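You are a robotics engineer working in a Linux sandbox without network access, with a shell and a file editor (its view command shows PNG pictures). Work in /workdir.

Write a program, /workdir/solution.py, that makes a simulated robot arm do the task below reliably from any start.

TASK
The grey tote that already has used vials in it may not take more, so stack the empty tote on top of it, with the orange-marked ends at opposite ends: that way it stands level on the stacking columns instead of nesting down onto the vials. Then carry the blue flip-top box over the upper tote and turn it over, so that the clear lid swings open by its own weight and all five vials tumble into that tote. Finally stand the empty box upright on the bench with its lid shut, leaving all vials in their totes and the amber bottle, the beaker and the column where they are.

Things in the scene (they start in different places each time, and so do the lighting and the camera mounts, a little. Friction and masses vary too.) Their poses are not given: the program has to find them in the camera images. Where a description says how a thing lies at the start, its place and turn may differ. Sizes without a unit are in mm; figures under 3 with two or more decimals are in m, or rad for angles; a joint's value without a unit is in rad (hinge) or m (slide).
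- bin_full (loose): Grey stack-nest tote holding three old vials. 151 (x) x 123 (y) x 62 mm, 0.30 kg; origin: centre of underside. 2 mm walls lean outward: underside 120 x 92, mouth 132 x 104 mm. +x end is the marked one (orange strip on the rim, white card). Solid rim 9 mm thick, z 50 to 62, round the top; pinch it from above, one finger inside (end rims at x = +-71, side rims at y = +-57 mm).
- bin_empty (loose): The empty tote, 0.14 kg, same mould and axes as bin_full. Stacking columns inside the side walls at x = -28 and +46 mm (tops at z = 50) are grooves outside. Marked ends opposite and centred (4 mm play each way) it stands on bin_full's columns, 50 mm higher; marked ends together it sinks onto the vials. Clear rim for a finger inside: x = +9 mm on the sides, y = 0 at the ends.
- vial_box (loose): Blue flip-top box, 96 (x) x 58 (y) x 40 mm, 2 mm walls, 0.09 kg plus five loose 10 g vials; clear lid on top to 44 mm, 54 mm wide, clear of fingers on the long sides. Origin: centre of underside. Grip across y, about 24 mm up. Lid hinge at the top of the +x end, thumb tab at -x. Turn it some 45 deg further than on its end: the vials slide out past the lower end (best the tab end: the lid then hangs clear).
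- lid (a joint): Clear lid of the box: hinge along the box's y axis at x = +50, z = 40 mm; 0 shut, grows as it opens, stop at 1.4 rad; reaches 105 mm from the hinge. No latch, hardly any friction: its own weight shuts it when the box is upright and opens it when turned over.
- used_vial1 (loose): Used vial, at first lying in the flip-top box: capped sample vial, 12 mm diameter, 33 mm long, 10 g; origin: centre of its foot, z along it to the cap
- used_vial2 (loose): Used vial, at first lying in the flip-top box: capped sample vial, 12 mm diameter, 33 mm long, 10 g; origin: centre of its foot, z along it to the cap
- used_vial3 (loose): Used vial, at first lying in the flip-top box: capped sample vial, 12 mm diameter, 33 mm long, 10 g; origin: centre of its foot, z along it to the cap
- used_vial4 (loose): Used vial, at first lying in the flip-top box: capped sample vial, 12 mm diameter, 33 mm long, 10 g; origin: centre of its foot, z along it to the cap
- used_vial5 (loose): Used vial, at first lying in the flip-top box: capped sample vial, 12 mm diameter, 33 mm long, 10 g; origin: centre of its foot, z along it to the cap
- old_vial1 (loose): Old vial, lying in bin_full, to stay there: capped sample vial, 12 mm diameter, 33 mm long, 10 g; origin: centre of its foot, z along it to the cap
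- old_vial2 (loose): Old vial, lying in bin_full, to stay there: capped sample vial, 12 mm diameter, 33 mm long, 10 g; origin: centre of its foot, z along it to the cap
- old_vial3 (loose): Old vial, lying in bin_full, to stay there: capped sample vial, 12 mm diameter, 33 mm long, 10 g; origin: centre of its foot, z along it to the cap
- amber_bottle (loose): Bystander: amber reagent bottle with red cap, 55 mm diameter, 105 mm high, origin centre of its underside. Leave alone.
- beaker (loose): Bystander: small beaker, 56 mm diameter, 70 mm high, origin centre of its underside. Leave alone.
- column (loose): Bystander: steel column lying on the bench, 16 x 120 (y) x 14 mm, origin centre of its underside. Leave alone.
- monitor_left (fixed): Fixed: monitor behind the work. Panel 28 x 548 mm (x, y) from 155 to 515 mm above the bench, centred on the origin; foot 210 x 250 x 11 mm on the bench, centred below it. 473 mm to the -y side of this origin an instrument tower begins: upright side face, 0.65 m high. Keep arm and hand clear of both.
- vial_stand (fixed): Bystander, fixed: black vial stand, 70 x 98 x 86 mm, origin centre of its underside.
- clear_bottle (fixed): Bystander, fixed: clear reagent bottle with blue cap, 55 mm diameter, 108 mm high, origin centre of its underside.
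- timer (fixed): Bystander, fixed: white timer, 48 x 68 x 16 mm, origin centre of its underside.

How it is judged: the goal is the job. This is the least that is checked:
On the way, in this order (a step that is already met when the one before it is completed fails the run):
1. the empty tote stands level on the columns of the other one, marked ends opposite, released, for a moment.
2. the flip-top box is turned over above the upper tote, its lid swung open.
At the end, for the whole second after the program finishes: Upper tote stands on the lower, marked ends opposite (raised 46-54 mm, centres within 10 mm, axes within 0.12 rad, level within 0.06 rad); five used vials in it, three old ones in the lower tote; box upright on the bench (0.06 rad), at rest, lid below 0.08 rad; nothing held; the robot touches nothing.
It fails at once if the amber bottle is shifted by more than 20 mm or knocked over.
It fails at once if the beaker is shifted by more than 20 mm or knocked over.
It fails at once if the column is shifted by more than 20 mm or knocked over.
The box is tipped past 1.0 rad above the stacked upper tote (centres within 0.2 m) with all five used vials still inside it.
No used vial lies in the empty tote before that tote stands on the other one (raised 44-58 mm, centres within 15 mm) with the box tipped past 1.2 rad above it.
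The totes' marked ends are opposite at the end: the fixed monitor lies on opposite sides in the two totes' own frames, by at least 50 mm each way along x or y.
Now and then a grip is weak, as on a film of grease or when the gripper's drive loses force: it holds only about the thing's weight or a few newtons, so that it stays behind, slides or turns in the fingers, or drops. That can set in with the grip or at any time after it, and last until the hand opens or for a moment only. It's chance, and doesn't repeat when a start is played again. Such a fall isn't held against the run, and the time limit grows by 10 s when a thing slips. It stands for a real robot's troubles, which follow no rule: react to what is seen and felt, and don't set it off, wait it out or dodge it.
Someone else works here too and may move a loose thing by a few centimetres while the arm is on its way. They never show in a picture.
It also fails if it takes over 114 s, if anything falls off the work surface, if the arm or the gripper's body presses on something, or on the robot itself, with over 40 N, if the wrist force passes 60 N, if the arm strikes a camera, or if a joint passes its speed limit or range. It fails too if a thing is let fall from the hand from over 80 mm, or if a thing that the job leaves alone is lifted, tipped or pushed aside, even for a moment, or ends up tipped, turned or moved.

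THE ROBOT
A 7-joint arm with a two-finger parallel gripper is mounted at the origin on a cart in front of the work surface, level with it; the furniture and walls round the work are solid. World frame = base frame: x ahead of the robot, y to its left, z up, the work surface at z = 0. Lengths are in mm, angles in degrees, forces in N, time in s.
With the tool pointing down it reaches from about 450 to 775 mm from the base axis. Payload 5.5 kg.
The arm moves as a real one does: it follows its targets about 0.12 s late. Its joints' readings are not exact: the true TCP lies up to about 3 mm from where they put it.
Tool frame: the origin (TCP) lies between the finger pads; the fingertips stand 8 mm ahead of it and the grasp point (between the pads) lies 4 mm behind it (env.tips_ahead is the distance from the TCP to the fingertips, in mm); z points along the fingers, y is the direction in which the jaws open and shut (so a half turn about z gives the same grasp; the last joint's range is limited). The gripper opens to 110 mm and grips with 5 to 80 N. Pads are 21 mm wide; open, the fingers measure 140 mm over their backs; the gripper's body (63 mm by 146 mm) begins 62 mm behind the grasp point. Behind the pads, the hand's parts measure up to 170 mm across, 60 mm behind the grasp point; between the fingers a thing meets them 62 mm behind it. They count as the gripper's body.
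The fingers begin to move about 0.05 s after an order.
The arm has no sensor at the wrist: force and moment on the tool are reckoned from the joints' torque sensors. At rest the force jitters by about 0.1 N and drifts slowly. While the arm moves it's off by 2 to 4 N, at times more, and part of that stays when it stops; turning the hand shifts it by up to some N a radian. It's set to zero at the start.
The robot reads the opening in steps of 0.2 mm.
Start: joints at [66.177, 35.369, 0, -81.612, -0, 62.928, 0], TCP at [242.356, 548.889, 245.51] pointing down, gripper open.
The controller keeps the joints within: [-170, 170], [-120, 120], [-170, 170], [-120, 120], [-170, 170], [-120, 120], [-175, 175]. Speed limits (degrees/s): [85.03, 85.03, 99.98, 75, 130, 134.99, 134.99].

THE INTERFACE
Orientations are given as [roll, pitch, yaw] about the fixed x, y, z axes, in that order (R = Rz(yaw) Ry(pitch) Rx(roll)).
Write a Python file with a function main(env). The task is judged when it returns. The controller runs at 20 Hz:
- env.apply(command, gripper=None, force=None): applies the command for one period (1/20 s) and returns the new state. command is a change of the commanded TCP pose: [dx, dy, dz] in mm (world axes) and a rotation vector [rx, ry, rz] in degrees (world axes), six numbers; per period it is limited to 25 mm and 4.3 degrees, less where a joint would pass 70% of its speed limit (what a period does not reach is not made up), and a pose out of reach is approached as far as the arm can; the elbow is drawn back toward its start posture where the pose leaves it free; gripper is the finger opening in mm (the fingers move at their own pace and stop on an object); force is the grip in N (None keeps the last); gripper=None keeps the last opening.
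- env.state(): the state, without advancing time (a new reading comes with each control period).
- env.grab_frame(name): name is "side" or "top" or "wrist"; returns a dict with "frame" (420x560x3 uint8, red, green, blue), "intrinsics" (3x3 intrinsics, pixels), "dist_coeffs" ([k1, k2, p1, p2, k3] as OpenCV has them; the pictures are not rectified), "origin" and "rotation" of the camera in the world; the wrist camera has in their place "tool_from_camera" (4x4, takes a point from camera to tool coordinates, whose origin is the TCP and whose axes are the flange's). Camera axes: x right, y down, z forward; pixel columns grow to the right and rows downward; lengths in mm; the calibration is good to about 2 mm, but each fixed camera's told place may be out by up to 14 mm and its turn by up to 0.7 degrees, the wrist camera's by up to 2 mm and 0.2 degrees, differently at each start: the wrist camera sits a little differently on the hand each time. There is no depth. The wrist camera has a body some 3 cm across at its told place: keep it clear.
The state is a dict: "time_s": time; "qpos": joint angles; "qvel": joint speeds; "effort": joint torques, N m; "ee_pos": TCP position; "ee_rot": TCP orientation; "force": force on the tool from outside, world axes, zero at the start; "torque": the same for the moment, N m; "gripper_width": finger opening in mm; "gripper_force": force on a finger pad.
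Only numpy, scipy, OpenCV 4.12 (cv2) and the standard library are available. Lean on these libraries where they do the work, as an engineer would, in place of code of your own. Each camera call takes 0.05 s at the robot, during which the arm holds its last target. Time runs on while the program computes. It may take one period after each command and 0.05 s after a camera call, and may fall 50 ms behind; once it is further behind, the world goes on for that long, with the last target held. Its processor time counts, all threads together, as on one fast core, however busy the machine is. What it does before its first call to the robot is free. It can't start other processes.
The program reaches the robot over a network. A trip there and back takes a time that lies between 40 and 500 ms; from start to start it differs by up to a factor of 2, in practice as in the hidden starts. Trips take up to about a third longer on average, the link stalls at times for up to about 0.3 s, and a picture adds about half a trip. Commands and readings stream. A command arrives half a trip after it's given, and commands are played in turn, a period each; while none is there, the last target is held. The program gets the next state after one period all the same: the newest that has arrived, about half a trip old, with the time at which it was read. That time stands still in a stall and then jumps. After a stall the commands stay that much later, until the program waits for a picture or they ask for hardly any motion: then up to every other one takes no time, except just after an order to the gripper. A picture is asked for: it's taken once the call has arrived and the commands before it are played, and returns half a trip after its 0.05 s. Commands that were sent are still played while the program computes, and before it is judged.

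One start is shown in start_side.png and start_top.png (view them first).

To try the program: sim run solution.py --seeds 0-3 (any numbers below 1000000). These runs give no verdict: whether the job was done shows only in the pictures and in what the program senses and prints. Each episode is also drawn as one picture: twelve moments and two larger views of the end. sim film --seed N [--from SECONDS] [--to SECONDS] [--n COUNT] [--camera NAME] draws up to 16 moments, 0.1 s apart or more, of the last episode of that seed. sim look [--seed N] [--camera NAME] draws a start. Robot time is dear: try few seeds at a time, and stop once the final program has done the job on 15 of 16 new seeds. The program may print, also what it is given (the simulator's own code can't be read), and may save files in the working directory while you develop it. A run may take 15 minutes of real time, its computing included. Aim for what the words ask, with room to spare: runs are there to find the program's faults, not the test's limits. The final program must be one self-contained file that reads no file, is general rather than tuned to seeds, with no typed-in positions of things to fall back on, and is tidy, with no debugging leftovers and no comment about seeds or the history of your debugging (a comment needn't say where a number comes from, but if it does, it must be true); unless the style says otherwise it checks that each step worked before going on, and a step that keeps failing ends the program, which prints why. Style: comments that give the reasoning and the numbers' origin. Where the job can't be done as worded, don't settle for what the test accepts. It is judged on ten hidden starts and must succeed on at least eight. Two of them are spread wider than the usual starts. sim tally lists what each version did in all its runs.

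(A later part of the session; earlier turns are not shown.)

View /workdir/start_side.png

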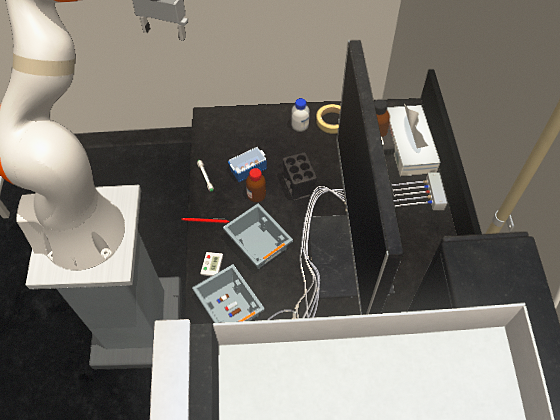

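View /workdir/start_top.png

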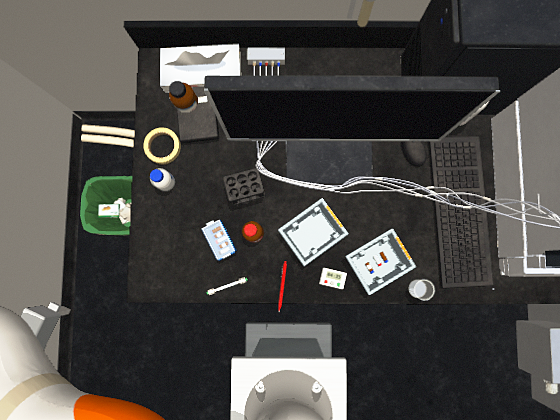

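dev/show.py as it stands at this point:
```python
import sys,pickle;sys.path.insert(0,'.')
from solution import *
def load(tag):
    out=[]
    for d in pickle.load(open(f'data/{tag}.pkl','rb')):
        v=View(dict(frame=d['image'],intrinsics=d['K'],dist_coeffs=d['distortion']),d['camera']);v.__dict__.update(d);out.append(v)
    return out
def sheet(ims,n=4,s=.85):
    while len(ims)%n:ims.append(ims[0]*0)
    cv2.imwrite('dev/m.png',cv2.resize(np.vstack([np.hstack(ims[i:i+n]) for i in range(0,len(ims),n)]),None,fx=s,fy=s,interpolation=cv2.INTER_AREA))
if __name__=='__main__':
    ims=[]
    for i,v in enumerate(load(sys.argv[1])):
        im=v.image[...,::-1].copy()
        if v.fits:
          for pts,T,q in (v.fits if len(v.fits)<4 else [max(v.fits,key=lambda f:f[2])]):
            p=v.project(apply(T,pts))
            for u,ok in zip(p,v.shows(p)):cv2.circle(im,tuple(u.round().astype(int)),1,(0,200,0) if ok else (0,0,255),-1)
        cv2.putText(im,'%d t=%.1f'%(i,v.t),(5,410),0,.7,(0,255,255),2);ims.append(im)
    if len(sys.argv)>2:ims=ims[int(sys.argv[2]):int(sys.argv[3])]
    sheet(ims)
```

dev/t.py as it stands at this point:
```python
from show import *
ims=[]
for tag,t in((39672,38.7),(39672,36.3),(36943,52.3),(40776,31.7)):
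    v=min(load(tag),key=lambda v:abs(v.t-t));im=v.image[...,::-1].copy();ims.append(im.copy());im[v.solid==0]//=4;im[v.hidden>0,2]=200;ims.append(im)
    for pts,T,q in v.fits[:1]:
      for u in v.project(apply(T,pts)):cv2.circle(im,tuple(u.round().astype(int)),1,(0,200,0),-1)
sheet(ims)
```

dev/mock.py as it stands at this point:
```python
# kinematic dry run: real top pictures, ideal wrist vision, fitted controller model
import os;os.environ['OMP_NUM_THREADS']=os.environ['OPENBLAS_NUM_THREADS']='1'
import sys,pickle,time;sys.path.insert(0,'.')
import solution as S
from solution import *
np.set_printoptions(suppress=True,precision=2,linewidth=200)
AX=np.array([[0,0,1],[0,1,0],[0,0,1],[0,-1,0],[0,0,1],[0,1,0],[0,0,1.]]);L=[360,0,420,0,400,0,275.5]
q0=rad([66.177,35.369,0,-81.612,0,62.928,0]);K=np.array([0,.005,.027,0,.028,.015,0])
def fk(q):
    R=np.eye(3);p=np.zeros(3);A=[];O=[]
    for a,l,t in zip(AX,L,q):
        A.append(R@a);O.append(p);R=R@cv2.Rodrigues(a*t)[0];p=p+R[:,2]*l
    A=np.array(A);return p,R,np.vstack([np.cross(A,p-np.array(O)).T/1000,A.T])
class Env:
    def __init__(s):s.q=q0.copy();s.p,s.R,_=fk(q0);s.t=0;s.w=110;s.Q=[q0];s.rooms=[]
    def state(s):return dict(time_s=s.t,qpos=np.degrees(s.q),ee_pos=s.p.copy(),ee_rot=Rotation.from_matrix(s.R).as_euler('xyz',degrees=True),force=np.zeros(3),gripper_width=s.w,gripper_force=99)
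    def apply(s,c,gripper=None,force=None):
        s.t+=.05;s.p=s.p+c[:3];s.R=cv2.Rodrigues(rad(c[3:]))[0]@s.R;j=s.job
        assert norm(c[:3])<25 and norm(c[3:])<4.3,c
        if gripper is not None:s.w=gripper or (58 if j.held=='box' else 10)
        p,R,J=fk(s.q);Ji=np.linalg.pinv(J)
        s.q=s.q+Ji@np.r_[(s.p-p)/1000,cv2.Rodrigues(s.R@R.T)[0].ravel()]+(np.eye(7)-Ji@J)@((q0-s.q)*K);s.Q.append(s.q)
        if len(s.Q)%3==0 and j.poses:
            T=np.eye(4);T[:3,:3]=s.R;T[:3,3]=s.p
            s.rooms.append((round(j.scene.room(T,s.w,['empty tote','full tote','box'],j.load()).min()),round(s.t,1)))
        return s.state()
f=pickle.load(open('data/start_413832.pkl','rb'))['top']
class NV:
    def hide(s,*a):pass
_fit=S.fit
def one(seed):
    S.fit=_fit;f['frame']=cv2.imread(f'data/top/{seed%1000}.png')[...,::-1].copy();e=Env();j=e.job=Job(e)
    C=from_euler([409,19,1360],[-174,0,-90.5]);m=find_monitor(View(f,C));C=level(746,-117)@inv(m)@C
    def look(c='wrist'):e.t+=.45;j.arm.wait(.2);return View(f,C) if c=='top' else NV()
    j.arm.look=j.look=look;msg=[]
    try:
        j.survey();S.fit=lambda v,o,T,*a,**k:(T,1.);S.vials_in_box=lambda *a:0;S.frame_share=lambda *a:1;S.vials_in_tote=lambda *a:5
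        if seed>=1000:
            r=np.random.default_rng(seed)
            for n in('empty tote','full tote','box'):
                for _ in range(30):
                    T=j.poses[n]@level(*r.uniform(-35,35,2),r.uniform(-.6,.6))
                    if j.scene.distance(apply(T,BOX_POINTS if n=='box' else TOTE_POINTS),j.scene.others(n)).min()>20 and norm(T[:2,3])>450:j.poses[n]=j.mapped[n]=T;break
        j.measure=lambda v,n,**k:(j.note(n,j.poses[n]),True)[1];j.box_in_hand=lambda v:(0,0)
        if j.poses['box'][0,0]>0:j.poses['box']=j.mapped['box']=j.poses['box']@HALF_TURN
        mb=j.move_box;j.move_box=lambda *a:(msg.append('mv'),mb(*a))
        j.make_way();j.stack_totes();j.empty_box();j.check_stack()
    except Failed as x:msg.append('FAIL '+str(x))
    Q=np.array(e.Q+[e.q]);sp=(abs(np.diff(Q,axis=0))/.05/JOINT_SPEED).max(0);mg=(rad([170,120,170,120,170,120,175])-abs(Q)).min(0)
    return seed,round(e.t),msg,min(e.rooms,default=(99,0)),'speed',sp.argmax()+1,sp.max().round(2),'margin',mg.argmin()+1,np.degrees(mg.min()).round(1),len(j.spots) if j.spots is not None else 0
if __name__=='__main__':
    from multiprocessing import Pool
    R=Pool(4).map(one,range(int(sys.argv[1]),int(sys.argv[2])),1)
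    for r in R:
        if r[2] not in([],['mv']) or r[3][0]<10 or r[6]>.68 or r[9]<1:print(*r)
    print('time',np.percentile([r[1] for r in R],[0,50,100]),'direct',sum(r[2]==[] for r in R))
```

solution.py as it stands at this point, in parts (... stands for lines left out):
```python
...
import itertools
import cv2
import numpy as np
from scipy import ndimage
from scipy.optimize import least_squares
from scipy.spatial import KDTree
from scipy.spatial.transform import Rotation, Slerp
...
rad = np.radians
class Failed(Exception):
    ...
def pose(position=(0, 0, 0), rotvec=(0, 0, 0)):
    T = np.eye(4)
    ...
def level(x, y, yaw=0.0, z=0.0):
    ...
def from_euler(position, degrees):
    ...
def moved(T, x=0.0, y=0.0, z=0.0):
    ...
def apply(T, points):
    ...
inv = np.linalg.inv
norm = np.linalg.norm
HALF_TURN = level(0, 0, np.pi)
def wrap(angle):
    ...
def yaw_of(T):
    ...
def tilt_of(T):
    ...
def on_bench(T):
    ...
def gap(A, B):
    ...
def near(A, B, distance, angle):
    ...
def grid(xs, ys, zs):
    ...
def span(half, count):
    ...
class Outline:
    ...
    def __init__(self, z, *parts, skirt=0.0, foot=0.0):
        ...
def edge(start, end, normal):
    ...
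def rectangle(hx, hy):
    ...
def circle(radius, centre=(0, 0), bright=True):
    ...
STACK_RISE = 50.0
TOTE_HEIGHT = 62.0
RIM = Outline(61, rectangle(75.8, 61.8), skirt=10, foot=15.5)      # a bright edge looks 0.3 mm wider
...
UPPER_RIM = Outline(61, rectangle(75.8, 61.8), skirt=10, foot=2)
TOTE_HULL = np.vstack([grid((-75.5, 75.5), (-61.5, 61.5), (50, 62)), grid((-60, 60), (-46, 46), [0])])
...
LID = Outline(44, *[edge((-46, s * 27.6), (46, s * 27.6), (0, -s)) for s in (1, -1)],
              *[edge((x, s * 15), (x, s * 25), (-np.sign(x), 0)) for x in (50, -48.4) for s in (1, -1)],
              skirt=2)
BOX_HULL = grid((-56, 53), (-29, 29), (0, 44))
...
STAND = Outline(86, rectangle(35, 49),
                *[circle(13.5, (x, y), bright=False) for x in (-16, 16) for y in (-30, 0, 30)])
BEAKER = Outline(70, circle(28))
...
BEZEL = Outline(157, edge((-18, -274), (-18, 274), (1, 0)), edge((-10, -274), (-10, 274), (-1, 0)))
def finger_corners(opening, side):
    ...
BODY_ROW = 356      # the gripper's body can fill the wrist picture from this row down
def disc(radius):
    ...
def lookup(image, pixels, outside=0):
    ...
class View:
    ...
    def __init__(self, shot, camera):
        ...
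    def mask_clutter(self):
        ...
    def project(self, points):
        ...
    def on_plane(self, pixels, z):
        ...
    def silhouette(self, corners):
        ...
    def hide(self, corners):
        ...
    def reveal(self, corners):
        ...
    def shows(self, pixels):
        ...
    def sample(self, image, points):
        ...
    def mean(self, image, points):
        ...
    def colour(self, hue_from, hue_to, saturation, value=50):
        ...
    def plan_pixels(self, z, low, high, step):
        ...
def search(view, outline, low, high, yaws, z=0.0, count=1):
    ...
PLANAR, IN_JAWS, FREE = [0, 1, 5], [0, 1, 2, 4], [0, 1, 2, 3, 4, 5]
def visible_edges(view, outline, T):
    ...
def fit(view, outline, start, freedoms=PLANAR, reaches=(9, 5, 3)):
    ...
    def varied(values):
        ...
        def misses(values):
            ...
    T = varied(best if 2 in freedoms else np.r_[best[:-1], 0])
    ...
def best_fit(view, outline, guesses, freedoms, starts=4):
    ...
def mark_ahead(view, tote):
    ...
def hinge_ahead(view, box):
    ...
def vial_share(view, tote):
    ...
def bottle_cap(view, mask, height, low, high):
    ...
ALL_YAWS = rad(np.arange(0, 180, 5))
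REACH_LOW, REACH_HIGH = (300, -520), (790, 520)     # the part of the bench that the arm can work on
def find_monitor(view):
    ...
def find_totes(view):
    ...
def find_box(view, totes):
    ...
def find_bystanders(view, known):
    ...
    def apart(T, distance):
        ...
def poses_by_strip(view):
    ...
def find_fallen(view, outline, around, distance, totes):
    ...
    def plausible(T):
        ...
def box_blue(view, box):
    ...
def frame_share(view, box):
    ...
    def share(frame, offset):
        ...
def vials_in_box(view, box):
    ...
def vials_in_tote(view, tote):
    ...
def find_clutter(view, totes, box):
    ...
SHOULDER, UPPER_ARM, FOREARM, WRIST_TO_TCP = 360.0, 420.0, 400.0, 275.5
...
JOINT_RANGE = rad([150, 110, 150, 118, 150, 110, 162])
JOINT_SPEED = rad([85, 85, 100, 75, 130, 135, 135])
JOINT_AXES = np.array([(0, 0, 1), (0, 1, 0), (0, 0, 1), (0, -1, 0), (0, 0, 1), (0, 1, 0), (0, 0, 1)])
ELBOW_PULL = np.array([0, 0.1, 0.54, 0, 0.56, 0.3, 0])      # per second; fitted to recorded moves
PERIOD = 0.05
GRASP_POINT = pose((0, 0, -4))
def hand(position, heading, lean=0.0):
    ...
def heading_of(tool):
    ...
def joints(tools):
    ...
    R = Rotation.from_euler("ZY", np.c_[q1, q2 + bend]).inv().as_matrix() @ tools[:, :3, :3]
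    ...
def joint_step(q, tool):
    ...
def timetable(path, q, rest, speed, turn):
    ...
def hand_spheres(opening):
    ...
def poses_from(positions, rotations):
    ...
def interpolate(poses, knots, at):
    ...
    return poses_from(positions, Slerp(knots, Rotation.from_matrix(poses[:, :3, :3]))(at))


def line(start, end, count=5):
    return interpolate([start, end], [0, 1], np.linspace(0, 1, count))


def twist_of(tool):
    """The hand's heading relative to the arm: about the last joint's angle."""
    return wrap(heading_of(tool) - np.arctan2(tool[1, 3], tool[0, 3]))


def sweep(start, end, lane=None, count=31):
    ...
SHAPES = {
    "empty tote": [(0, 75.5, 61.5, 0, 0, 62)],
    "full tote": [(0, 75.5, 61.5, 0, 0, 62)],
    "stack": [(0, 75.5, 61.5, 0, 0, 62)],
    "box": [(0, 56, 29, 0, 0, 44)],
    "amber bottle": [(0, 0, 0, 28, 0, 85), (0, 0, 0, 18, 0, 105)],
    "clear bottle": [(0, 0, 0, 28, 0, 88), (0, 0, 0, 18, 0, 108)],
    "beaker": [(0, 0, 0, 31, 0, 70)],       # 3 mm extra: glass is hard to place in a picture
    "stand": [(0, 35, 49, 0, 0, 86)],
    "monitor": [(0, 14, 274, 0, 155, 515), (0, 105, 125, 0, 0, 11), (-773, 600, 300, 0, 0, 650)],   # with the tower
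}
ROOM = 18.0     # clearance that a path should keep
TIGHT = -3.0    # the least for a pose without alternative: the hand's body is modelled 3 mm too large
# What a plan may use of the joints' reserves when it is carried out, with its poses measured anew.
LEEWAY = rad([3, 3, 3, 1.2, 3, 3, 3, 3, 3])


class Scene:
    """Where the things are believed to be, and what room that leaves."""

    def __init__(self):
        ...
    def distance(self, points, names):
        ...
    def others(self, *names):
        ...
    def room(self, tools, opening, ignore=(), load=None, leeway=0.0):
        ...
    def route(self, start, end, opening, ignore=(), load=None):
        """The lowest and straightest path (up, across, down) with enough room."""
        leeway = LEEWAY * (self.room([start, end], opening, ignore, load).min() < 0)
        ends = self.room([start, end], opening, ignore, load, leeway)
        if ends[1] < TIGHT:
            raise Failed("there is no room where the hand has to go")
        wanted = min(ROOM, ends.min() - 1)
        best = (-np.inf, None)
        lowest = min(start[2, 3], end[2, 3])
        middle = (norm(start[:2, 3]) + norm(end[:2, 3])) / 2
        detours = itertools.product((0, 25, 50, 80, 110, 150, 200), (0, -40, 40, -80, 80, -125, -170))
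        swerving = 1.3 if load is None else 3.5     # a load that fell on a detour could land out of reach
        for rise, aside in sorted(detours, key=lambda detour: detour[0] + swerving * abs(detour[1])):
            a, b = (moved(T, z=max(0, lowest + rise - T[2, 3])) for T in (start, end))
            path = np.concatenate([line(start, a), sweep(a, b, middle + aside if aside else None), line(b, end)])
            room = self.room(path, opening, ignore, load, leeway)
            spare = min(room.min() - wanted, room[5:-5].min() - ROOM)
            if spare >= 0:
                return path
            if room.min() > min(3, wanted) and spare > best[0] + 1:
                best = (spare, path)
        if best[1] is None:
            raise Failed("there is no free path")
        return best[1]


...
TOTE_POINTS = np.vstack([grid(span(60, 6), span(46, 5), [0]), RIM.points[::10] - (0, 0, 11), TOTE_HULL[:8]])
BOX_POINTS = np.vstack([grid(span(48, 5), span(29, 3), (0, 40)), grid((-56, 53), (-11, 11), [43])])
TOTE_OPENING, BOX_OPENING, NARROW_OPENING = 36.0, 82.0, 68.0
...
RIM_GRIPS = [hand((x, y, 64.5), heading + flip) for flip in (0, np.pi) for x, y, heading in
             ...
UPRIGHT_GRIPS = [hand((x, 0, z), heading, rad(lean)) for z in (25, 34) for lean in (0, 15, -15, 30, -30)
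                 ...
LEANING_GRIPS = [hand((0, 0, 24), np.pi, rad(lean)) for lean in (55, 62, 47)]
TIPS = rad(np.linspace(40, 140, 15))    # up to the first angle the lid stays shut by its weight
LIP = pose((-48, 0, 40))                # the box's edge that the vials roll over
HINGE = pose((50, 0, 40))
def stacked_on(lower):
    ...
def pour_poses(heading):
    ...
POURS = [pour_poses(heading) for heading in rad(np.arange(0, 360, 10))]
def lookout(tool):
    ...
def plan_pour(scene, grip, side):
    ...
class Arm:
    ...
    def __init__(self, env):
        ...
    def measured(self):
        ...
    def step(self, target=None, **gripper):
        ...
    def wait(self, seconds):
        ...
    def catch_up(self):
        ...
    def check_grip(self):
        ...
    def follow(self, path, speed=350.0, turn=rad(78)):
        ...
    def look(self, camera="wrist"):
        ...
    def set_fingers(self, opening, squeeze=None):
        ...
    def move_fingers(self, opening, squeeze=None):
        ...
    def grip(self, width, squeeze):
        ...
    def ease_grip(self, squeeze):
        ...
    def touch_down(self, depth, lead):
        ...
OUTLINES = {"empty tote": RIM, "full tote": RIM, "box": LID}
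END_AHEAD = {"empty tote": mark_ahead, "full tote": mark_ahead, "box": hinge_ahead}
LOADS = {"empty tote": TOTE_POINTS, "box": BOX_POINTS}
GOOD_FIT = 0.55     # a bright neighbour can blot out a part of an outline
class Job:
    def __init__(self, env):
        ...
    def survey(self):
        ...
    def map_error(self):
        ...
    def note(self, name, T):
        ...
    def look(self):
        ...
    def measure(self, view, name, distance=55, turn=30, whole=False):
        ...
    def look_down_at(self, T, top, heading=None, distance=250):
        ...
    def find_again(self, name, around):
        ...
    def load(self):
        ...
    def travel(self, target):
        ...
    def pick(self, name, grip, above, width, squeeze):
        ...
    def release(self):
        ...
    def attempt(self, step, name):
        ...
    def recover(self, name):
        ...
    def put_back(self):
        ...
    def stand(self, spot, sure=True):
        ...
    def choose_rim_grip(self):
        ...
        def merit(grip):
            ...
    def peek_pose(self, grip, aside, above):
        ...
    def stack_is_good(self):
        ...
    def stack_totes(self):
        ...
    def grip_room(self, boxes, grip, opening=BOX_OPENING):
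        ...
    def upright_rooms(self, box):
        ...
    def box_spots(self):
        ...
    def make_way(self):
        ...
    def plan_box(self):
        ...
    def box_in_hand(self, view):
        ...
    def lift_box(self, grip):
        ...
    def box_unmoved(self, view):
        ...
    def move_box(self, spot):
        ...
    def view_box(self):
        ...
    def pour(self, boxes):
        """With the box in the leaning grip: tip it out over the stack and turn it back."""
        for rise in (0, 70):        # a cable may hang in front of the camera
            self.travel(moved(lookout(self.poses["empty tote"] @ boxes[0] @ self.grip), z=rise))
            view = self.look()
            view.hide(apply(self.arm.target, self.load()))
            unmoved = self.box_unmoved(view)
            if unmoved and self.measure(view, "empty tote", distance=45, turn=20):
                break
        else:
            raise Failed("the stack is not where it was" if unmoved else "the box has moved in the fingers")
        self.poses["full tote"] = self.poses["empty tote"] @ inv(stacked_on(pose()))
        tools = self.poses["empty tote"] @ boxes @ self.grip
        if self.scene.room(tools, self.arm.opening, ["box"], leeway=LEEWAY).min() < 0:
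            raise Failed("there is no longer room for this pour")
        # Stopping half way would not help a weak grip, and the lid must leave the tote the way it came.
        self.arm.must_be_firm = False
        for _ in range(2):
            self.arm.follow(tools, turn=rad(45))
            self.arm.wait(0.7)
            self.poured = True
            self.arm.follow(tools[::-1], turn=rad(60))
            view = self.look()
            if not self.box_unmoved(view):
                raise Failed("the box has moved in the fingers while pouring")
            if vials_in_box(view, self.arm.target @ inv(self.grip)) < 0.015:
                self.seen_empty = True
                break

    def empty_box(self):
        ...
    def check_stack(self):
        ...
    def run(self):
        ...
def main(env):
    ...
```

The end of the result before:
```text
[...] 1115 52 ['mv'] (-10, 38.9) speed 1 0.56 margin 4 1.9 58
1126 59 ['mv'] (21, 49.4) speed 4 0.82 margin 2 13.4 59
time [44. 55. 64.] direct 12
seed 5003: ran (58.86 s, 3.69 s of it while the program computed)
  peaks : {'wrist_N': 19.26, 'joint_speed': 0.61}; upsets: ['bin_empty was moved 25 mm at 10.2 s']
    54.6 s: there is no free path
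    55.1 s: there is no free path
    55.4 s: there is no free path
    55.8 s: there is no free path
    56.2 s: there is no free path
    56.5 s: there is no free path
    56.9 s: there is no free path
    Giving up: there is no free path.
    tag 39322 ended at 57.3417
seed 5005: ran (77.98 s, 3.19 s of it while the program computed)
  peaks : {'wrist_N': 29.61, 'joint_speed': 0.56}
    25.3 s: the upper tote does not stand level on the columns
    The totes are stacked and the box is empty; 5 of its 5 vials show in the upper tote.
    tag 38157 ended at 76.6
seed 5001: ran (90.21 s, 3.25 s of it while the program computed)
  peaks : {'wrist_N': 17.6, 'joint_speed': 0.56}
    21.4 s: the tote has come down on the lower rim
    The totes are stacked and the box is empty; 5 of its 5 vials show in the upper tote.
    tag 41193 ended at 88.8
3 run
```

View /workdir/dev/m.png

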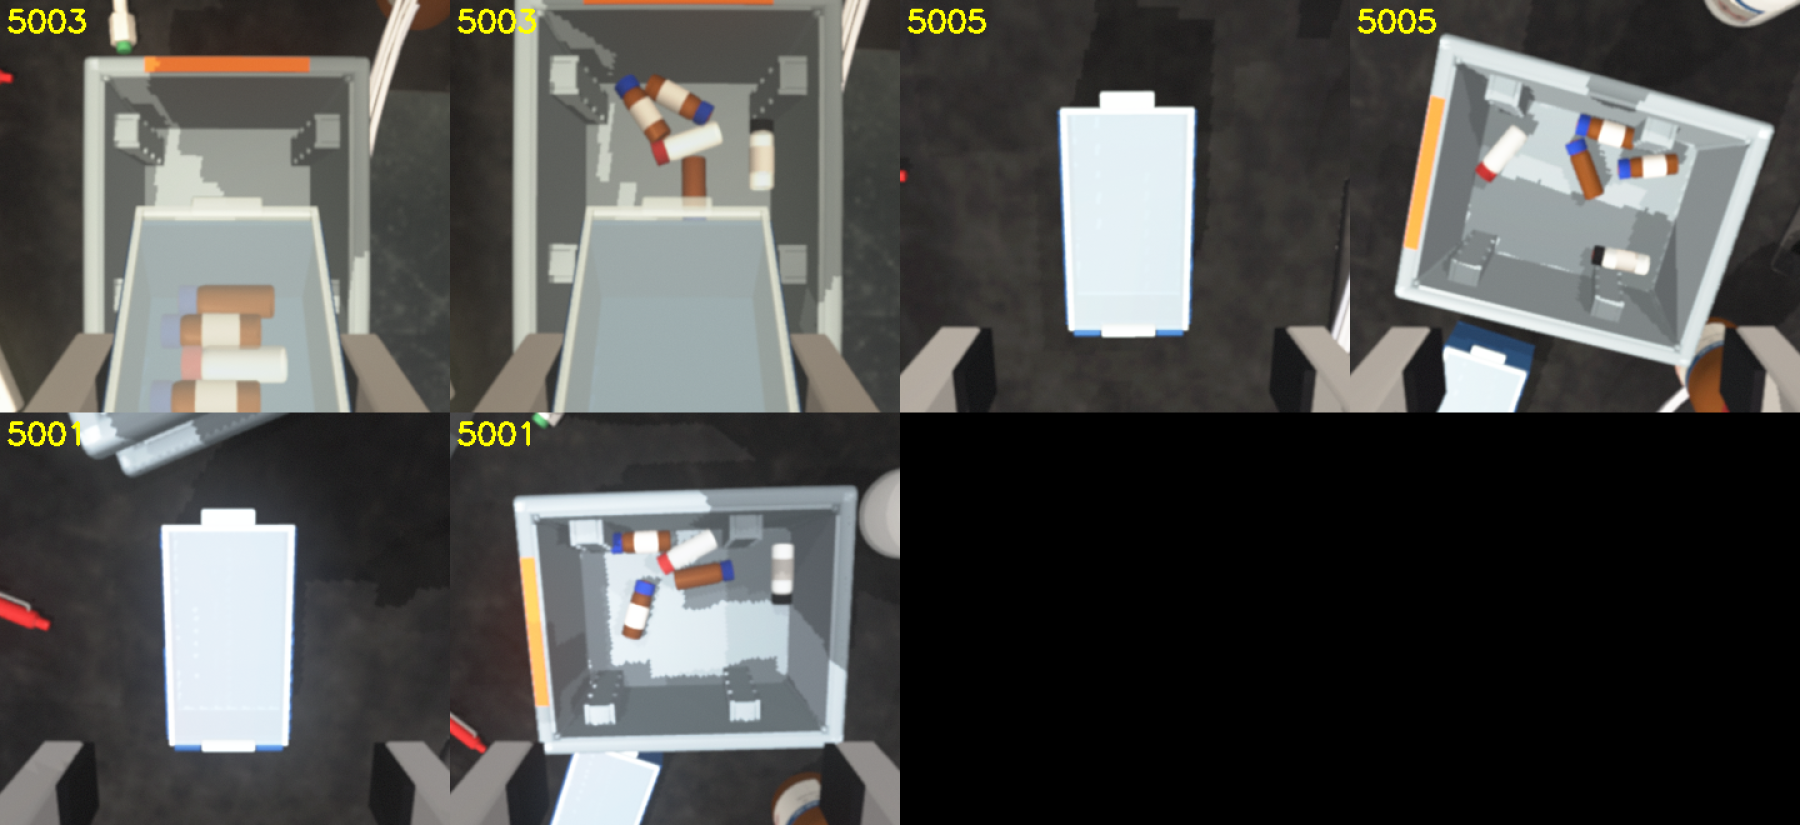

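```bash
cd /workdir; grep -v -e '  g ' data/39322.log | tail -32 | head -26 | cut -c1-140; cat > dev/t.py <<'E'
from show import *
np.set_printoptions(suppress=True,linewidth=200)
V=load(39322);S=Scene();st=V[-2].fits[0][1]
S.poses={'empty tote':st,'full tote':moved(st,z=-50),'monitor':level(747.5,-117),'amber bottle':level(680,82),'beaker':level(359,-383)}
a=V[-1].tool;b=moved(V[-3].tool,z=20);ld=apply(inv(LEANING_GRIPS[0]),BOX_POINTS)
print(a[:3,3],b[:3,3],np.degrees([twist_of(a),twist_of(b)]))
for up in(0,30):
 for lane in(None,500):
  A=moved(a,z=up);p=np.array([a,*sweep(A,moved(b,z=A[2,3]-b[2,3]),lane,7),b]);print(np.c_[np.degrees(joints(p)[0]),S.room(p,58,(),ld),S.room(p,58,S.others('monitor'),ld,1)].round())
E
python3 dev/t.py
```

```text
  31.0 look 9 [-24.  51. -10. -84.  11.  46. -38.] [-2.9 -3.8  1.7] 82.038 0.0
  31.0    fit (526.9 -308.5 0.0 y-179.4 t0.0) 0.917
  32.6 pick box -> None 
  33.8 look 10 [-28.  53.  -4. -84.   5.  43. -34.] [-2.2 -3.4 -1.5] 57.838 25.0
  33.8    fit (526.4 -308.7 25.0 y-179.5 t0.0) 1.000
  33.8 box_in_hand -> 0.453 0.000 
  37.3 touch_down -> True (array([ 496.4, -248.9,   23.9]), array([-5.5,  3.5, 16.6]))
  38.7 release -> None 
  39.9 look 11 [ -32.   42.    6.  -90.   -5.   48. -144.] [-1.7  2.8  0.1] 82.038 0.0
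  39.9    fit (496.7 -248.0 0.0 y-60.0 t0.0) 1.000
  40.0 plan_pour -> 24.803 . 
  40.0 plan_pour -> 24.803 . 
  40.0 plan_box -> (-3.3 0.0 21.7 y-0.0 t125.0) . None 
  42.1 look 12 [ -40.   79.   12.  -43.   11.  108. -154.] [-0.3  2.   2.1] 82.038 0.0
  42.1    fit (495.0 -247.5 0.0 y-60.0 t0.0) 0.917
  43.8 pick box -> None 
  45.0 look 13 [ -40.   82.   11.  -42.   11.  107. -155.] [-0.4  0.8 -0.3] 57.838 25.0
  45.0    fit (495.1 -247.1 25.0 y-60.1 t0.0) 0.583
  45.0 box_in_hand -> 0.359 0.002 
  48.3 look 14 [ -23.   41.    5.  -84.   12.   62. -117.] [-1.8  1.6 -0.1] 57.838 25.0
  48.3    fit (564.2 -90.7 50.0 y91.5 t0.0) 0.852
  54.6 look 15 [ -27.   44.    9.  -83.    9.   59. -117.] [-0.8  0.8  0.6] 57.838 25.0
  54.6 vials_in_box -> 0.000 
  54.6 pour -> None 
  54.8 ### 54.6 s: there is no free path
  55.1 ### 55.1 s: there is no free path
[ 565.34823724 -148.83741831  158.87790621] [ 493.31233554 -244.63901225   66.61555737] [106.2848721  146.38648356]
[[ -21.   43.   -0.  -83.   16.   60. -122.    1.   74.]
 [ -21.   43.   -0.  -83.   16.   60. -122.    1.   74.]
 [ -25.   46.   -0.  -80.   20.   67. -132.    4.   76.]
 [ -29.   50.   -0.  -75.   22.   75. -139.    7.   73.]
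 [ -31.   54.   -0.  -69.   23.   84. -145.   11.   67.]
 [ -34.   59.   -0.  -63.   23.   94. -150.   16.   58.]
 [ -35.   64.   -0.  -55.   22.  103. -154.   24.   50.]
 [ -36.   70.   -0.  -48.   21.  113. -157.  -13.   45.]
 [ -36.   79.   -0.  -44.   21.  109. -159.   25.   45.]]
[[ -21.   43.   -0.  -83.   16.   60. -122.    1.   74.]
 [ -21.   43.   -0.  -83.   16.   60. -122.    1.   74.]
 [ -26.   39.   -0.  -94.   21.   61. -135.    4.  145.]
 [ -30.   42.   -0.  -90.   23.   69. -143.   10.  142.]
 [ -33.   47.   -0.  -84.   23.   78. -149.   20.  130.]
 [ -35.   52.   -0.  -78.   22.   87. -154.   30.  115.]
 [ -36.   58.   -0.  -69.   21.   97. -157.   37.   94.]
 [ -36.   70.   -0.  -48.   21.  113. -157.  -13.   45.]
 [ -36.   79.   -0.  -44.   21.  109. -159.   25.   45.]]
[[ -21.   43.   -0.  -83.   16.   60. -122.    1.   74.]
 [ -21.   41.   -0.  -83.   15.   63. -121.   31.   74.]
 [ -25.   44.   -0.  -79.   20.   70. -130.   34.   76.]
 [ -29.   47.   -0.  -75.   22.   78. -138.   37.   73.]
 [ -31.   52.   -0.  -69.   23.   87. -144.   41.   67.]
 [ -34.   57.   -0.  -63.   23.   96. -149.   45.   58.]
 [ -35.   62.   -0.  -56.   23.  106. -153.   50.   50.]
 [ -36.   68.   -0.  -48.   22.  115. -156.  -15.   45.]
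 [ -36.   79.   -0.  -44.   21.  109. -159.   25.   45.]]
[[ -21.   43.   -0.  -83.   16.   60. -122.    1.   74.]
 [ -21.   41.   -0.  -83.   15.   63. -121.   31.   74.]
 [ -26.   36.   -0.  -94.   20.   64. -134.   34.  145.]
 [ -30.   39.   -0.  -90.   22.   72. -142.   38.  142.]
 [ -33.   44.   -0.  -84.   23.   80. -148.   45.  130.]
 [ -35.   49.   -0.  -77.   22.   89. -153.   54.  115.]
 [ -36.   55.   -0.  -69.   21.   99. -156.   60.   94.]
 [ -36.   68.   -0.  -48.   22.  115. -156.  -15.   45.]
 [ -36.   79.   -0.  -44.   21.  109. -159.   25.   45.]]
```

```bash
cd /workdir; python3 - <<'E'
exec(open('dev/ed.py').read())
R("a, b = (moved(T, z=max(0, lowest + rise - T[2, 3])) for T in (start, end))","a, b = (raised(T, max(0, lowest + rise - T[2, 3])) for T in (start, end))")
R('''def twist_of(''','''def raised(tool, rise):
    """A pose above another.  A hand that leans far straightens a little as it rises, which spares the wrist's range."""
    leans_far = tool[2, 0] < -np.sin(rad(40))
    return moved(tool, z=rise) @ pose(rotvec=(0, leans_far * rad(min(rise / 5, 25)), 0))


def twist_of(''')
R("leeway = LEEWAY * (self.room([start, end], opening, ignore, load).min() < 0)\n        ends = self.room([start, end], opening, ignore, load, leeway)","ends = self.room([start, end], opening, ignore, load, LEEWAY)")
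R("room = self.room(path, opening, ignore, load, leeway)","room = self.room(path, opening, ignore, load, LEEWAY)")
R("[3, 3, 3, 1.2, 3","[3, 3, 3, 1, 3")
R("self.arm.follow(tools[::-1], turn=rad(60))","self.arm.follow([*tools[::-1], lookout(tools[0])], turn=rad(60))")
W()
s=open('dev/mock.py').read()
s=s.replace("j.measure=lambda v,n,**k:(j.note(n,j.poses[n]),True)[1]","r2=np.random.default_rng(seed+7);j.measure=lambda v,n,**k:(j.note(n,j.poses[n]@level(*r2.uniform(-2,2,2),r2.uniform(-.012,.012))),True)[1]")
open('dev/mock.py','w').write(s)
E
python3 dev/mock.py 0 140;  python3 dev/mock.py 1000 1140; python3 dev/mock.py 2000 2140;  python3 dev/mock.py 3000 3140
```

```text
2 63 ['mv', 'mv'] (26, 31.8) speed 1 0.56 margin 4 9.4 23
51 60 ['mv', 'mv'] (4, 31.8) speed 1 0.56 margin 4 10.3 35
54 56 ['mv'] (5, 26.8) speed 1 0.56 margin 4 7.1 32
76 58 ['mv'] (8, 10.2) speed 7 0.56 margin 4 15.5 33
89 53 ['mv'] (-13, 26.4) speed 1 0.55 margin 4 4.5 35
95 56 ['mv'] (9, 27.1) speed 4 0.71 margin 4 2.4 61
103 55 ['mv'] (8, 13.3) speed 4 0.56 margin 4 11.2 65
106 55 ['mv'] (9, 12.7) speed 4 0.56 margin 4 4.7 61
115 61 ['mv', 'mv'] (11, 6.7) speed 1 0.56 margin 4 10.1 58
120 56 ['mv'] (8, 11.2) speed 1 0.56 margin 4 11.7 41
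134 64 ['mv', 'mv'] (24, 22.8) speed 1 0.56 margin 4 5.1 70
time [43. 55. 64.] direct 13
1032 51 ['mv'] (8, 11.8) speed 1 0.55 margin 4 9.0 48
1036 47 [] (-11, 41.2) speed 1 0.55 margin 4 11.3 70
1057 63 ['mv', 'mv'] (15, 31.9) speed 7 0.56 margin 4 4.9 48
1058 58 ['mv'] (-10, 45.5) speed 1 0.56 margin 4 13.6 59
1060 71 ['mv', 'mv'] (-10, 48.7) speed 4 0.57 margin 4 8.0 87
1074 62 ['mv', 'mv'] (15, 5.0) speed 1 0.58 margin 4 2.8 55
1077 54 ['mv'] (-10, 49.6) speed 1 0.56 margin 4 6.1 57
1103 55 ['mv'] (8, 13.3) speed 4 0.56 margin 4 10.6 65
1106 54 ['mv'] (8, 12.3) speed 4 0.56 margin 4 4.1 61
1114 57 ['mv'] (-10, 52.1) speed 1 0.56 margin 4 8.3 50
1126 59 ['mv'] (22, 38.6) speed 4 0.72 margin 2 13.1 59
time [44. 55. 71.] direct 13
2008 59 ['mv', 'mv'] (28, 55.3) speed 1 0.57 margin 4 7.3 58
2025 62 ['mv', 'mv'] (22, 21.6) speed 1 0.56 margin 4 2.8 64
2026 55 ['mv'] (9, 13.2) speed 1 0.56 margin 4 7.6 44
2032 50 ['mv'] (8, 11.4) speed 1 0.56 margin 4 16.7 48
2038 58 ['mv'] (-12, 30.9) speed 1 0.57 margin 4 3.7 46
2043 55 ['mv'] (-10, 42.8) speed 1 0.56 margin 4 16.1 45
2048 47 [] (-10, 33.4) speed 1 0.56 margin 4 1.8 53
2057 61 ['mv', 'mv'] (14, 10.8) speed 7 0.56 margin 4 2.3 48
2081 64 ['mv', 'mv'] (25, 22.0) speed 1 0.56 margin 4 4.4 38
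2085 46 [] (-10, 32.7) speed 7 0.56 margin 4 1.8 57
2094 33 ['mv', 'mv', 'FAIL no grip on the box has room'] (35, 27.6) speed 7 0.55 margin 4 10.8 37
2103 53 ['mv'] (8, 12.3) speed 2 0.56 margin 4 8.4 65
2104 63 ['mv', 'mv'] (26, 22.9) speed 1 0.56 margin 4 11.5 60
2105 60 ['mv'] (9, 37.1) speed 7 0.55 margin 4 24.1 52
2106 58 ['mv'] (8, 12.6) speed 4 0.66 margin 4 4.5 61
2126 61 ['mv'] (-11, 38.8) speed 4 0.85 margin 7 11.4 59
time [33. 55. 64.] direct 10
3008 62 ['mv', 'mv'] (19, 21.0) speed 1 0.56 margin 4 12.6 58
3026 61 ['mv', 'mv'] (19, 49.0) speed 1 0.56 margin 4 9.5 44
3032 51 ['mv'] (8, 11.8) speed 7 0.56 margin 4 9.4 48
3035 62 ['mv'] (20, 13.9) speed 4 0.74 margin 4 9.0 50
3048 55 ['mv'] (-13, 29.1) speed 7 0.56 margin 4 3.8 53
3055 58 ['mv'] (-10, 52.6) speed 4 0.56 margin 4 3.8 81
3086 57 ['mv'] (-10, 44.3) speed 1 0.56 margin 4 11.1 55
3094 66 ['mv', 'mv'] (27, 35.4) speed 1 0.56 margin 4 3.8 37
3100 58 ['mv'] (9, 14.4) speed 4 0.82 margin 4 8.0 68
3103 54 ['mv'] (8, 12.6) speed 4 0.56 margin 4 4.2 65
3116 56 ['mv'] (-12, 28.0) speed 2 0.56 margin 4 6.8 43
3130 64 ['mv', 'mv'] (16, 34.9) speed 1 0.56 margin 4 14.4 46
time [41. 55. 66.] direct 17
```

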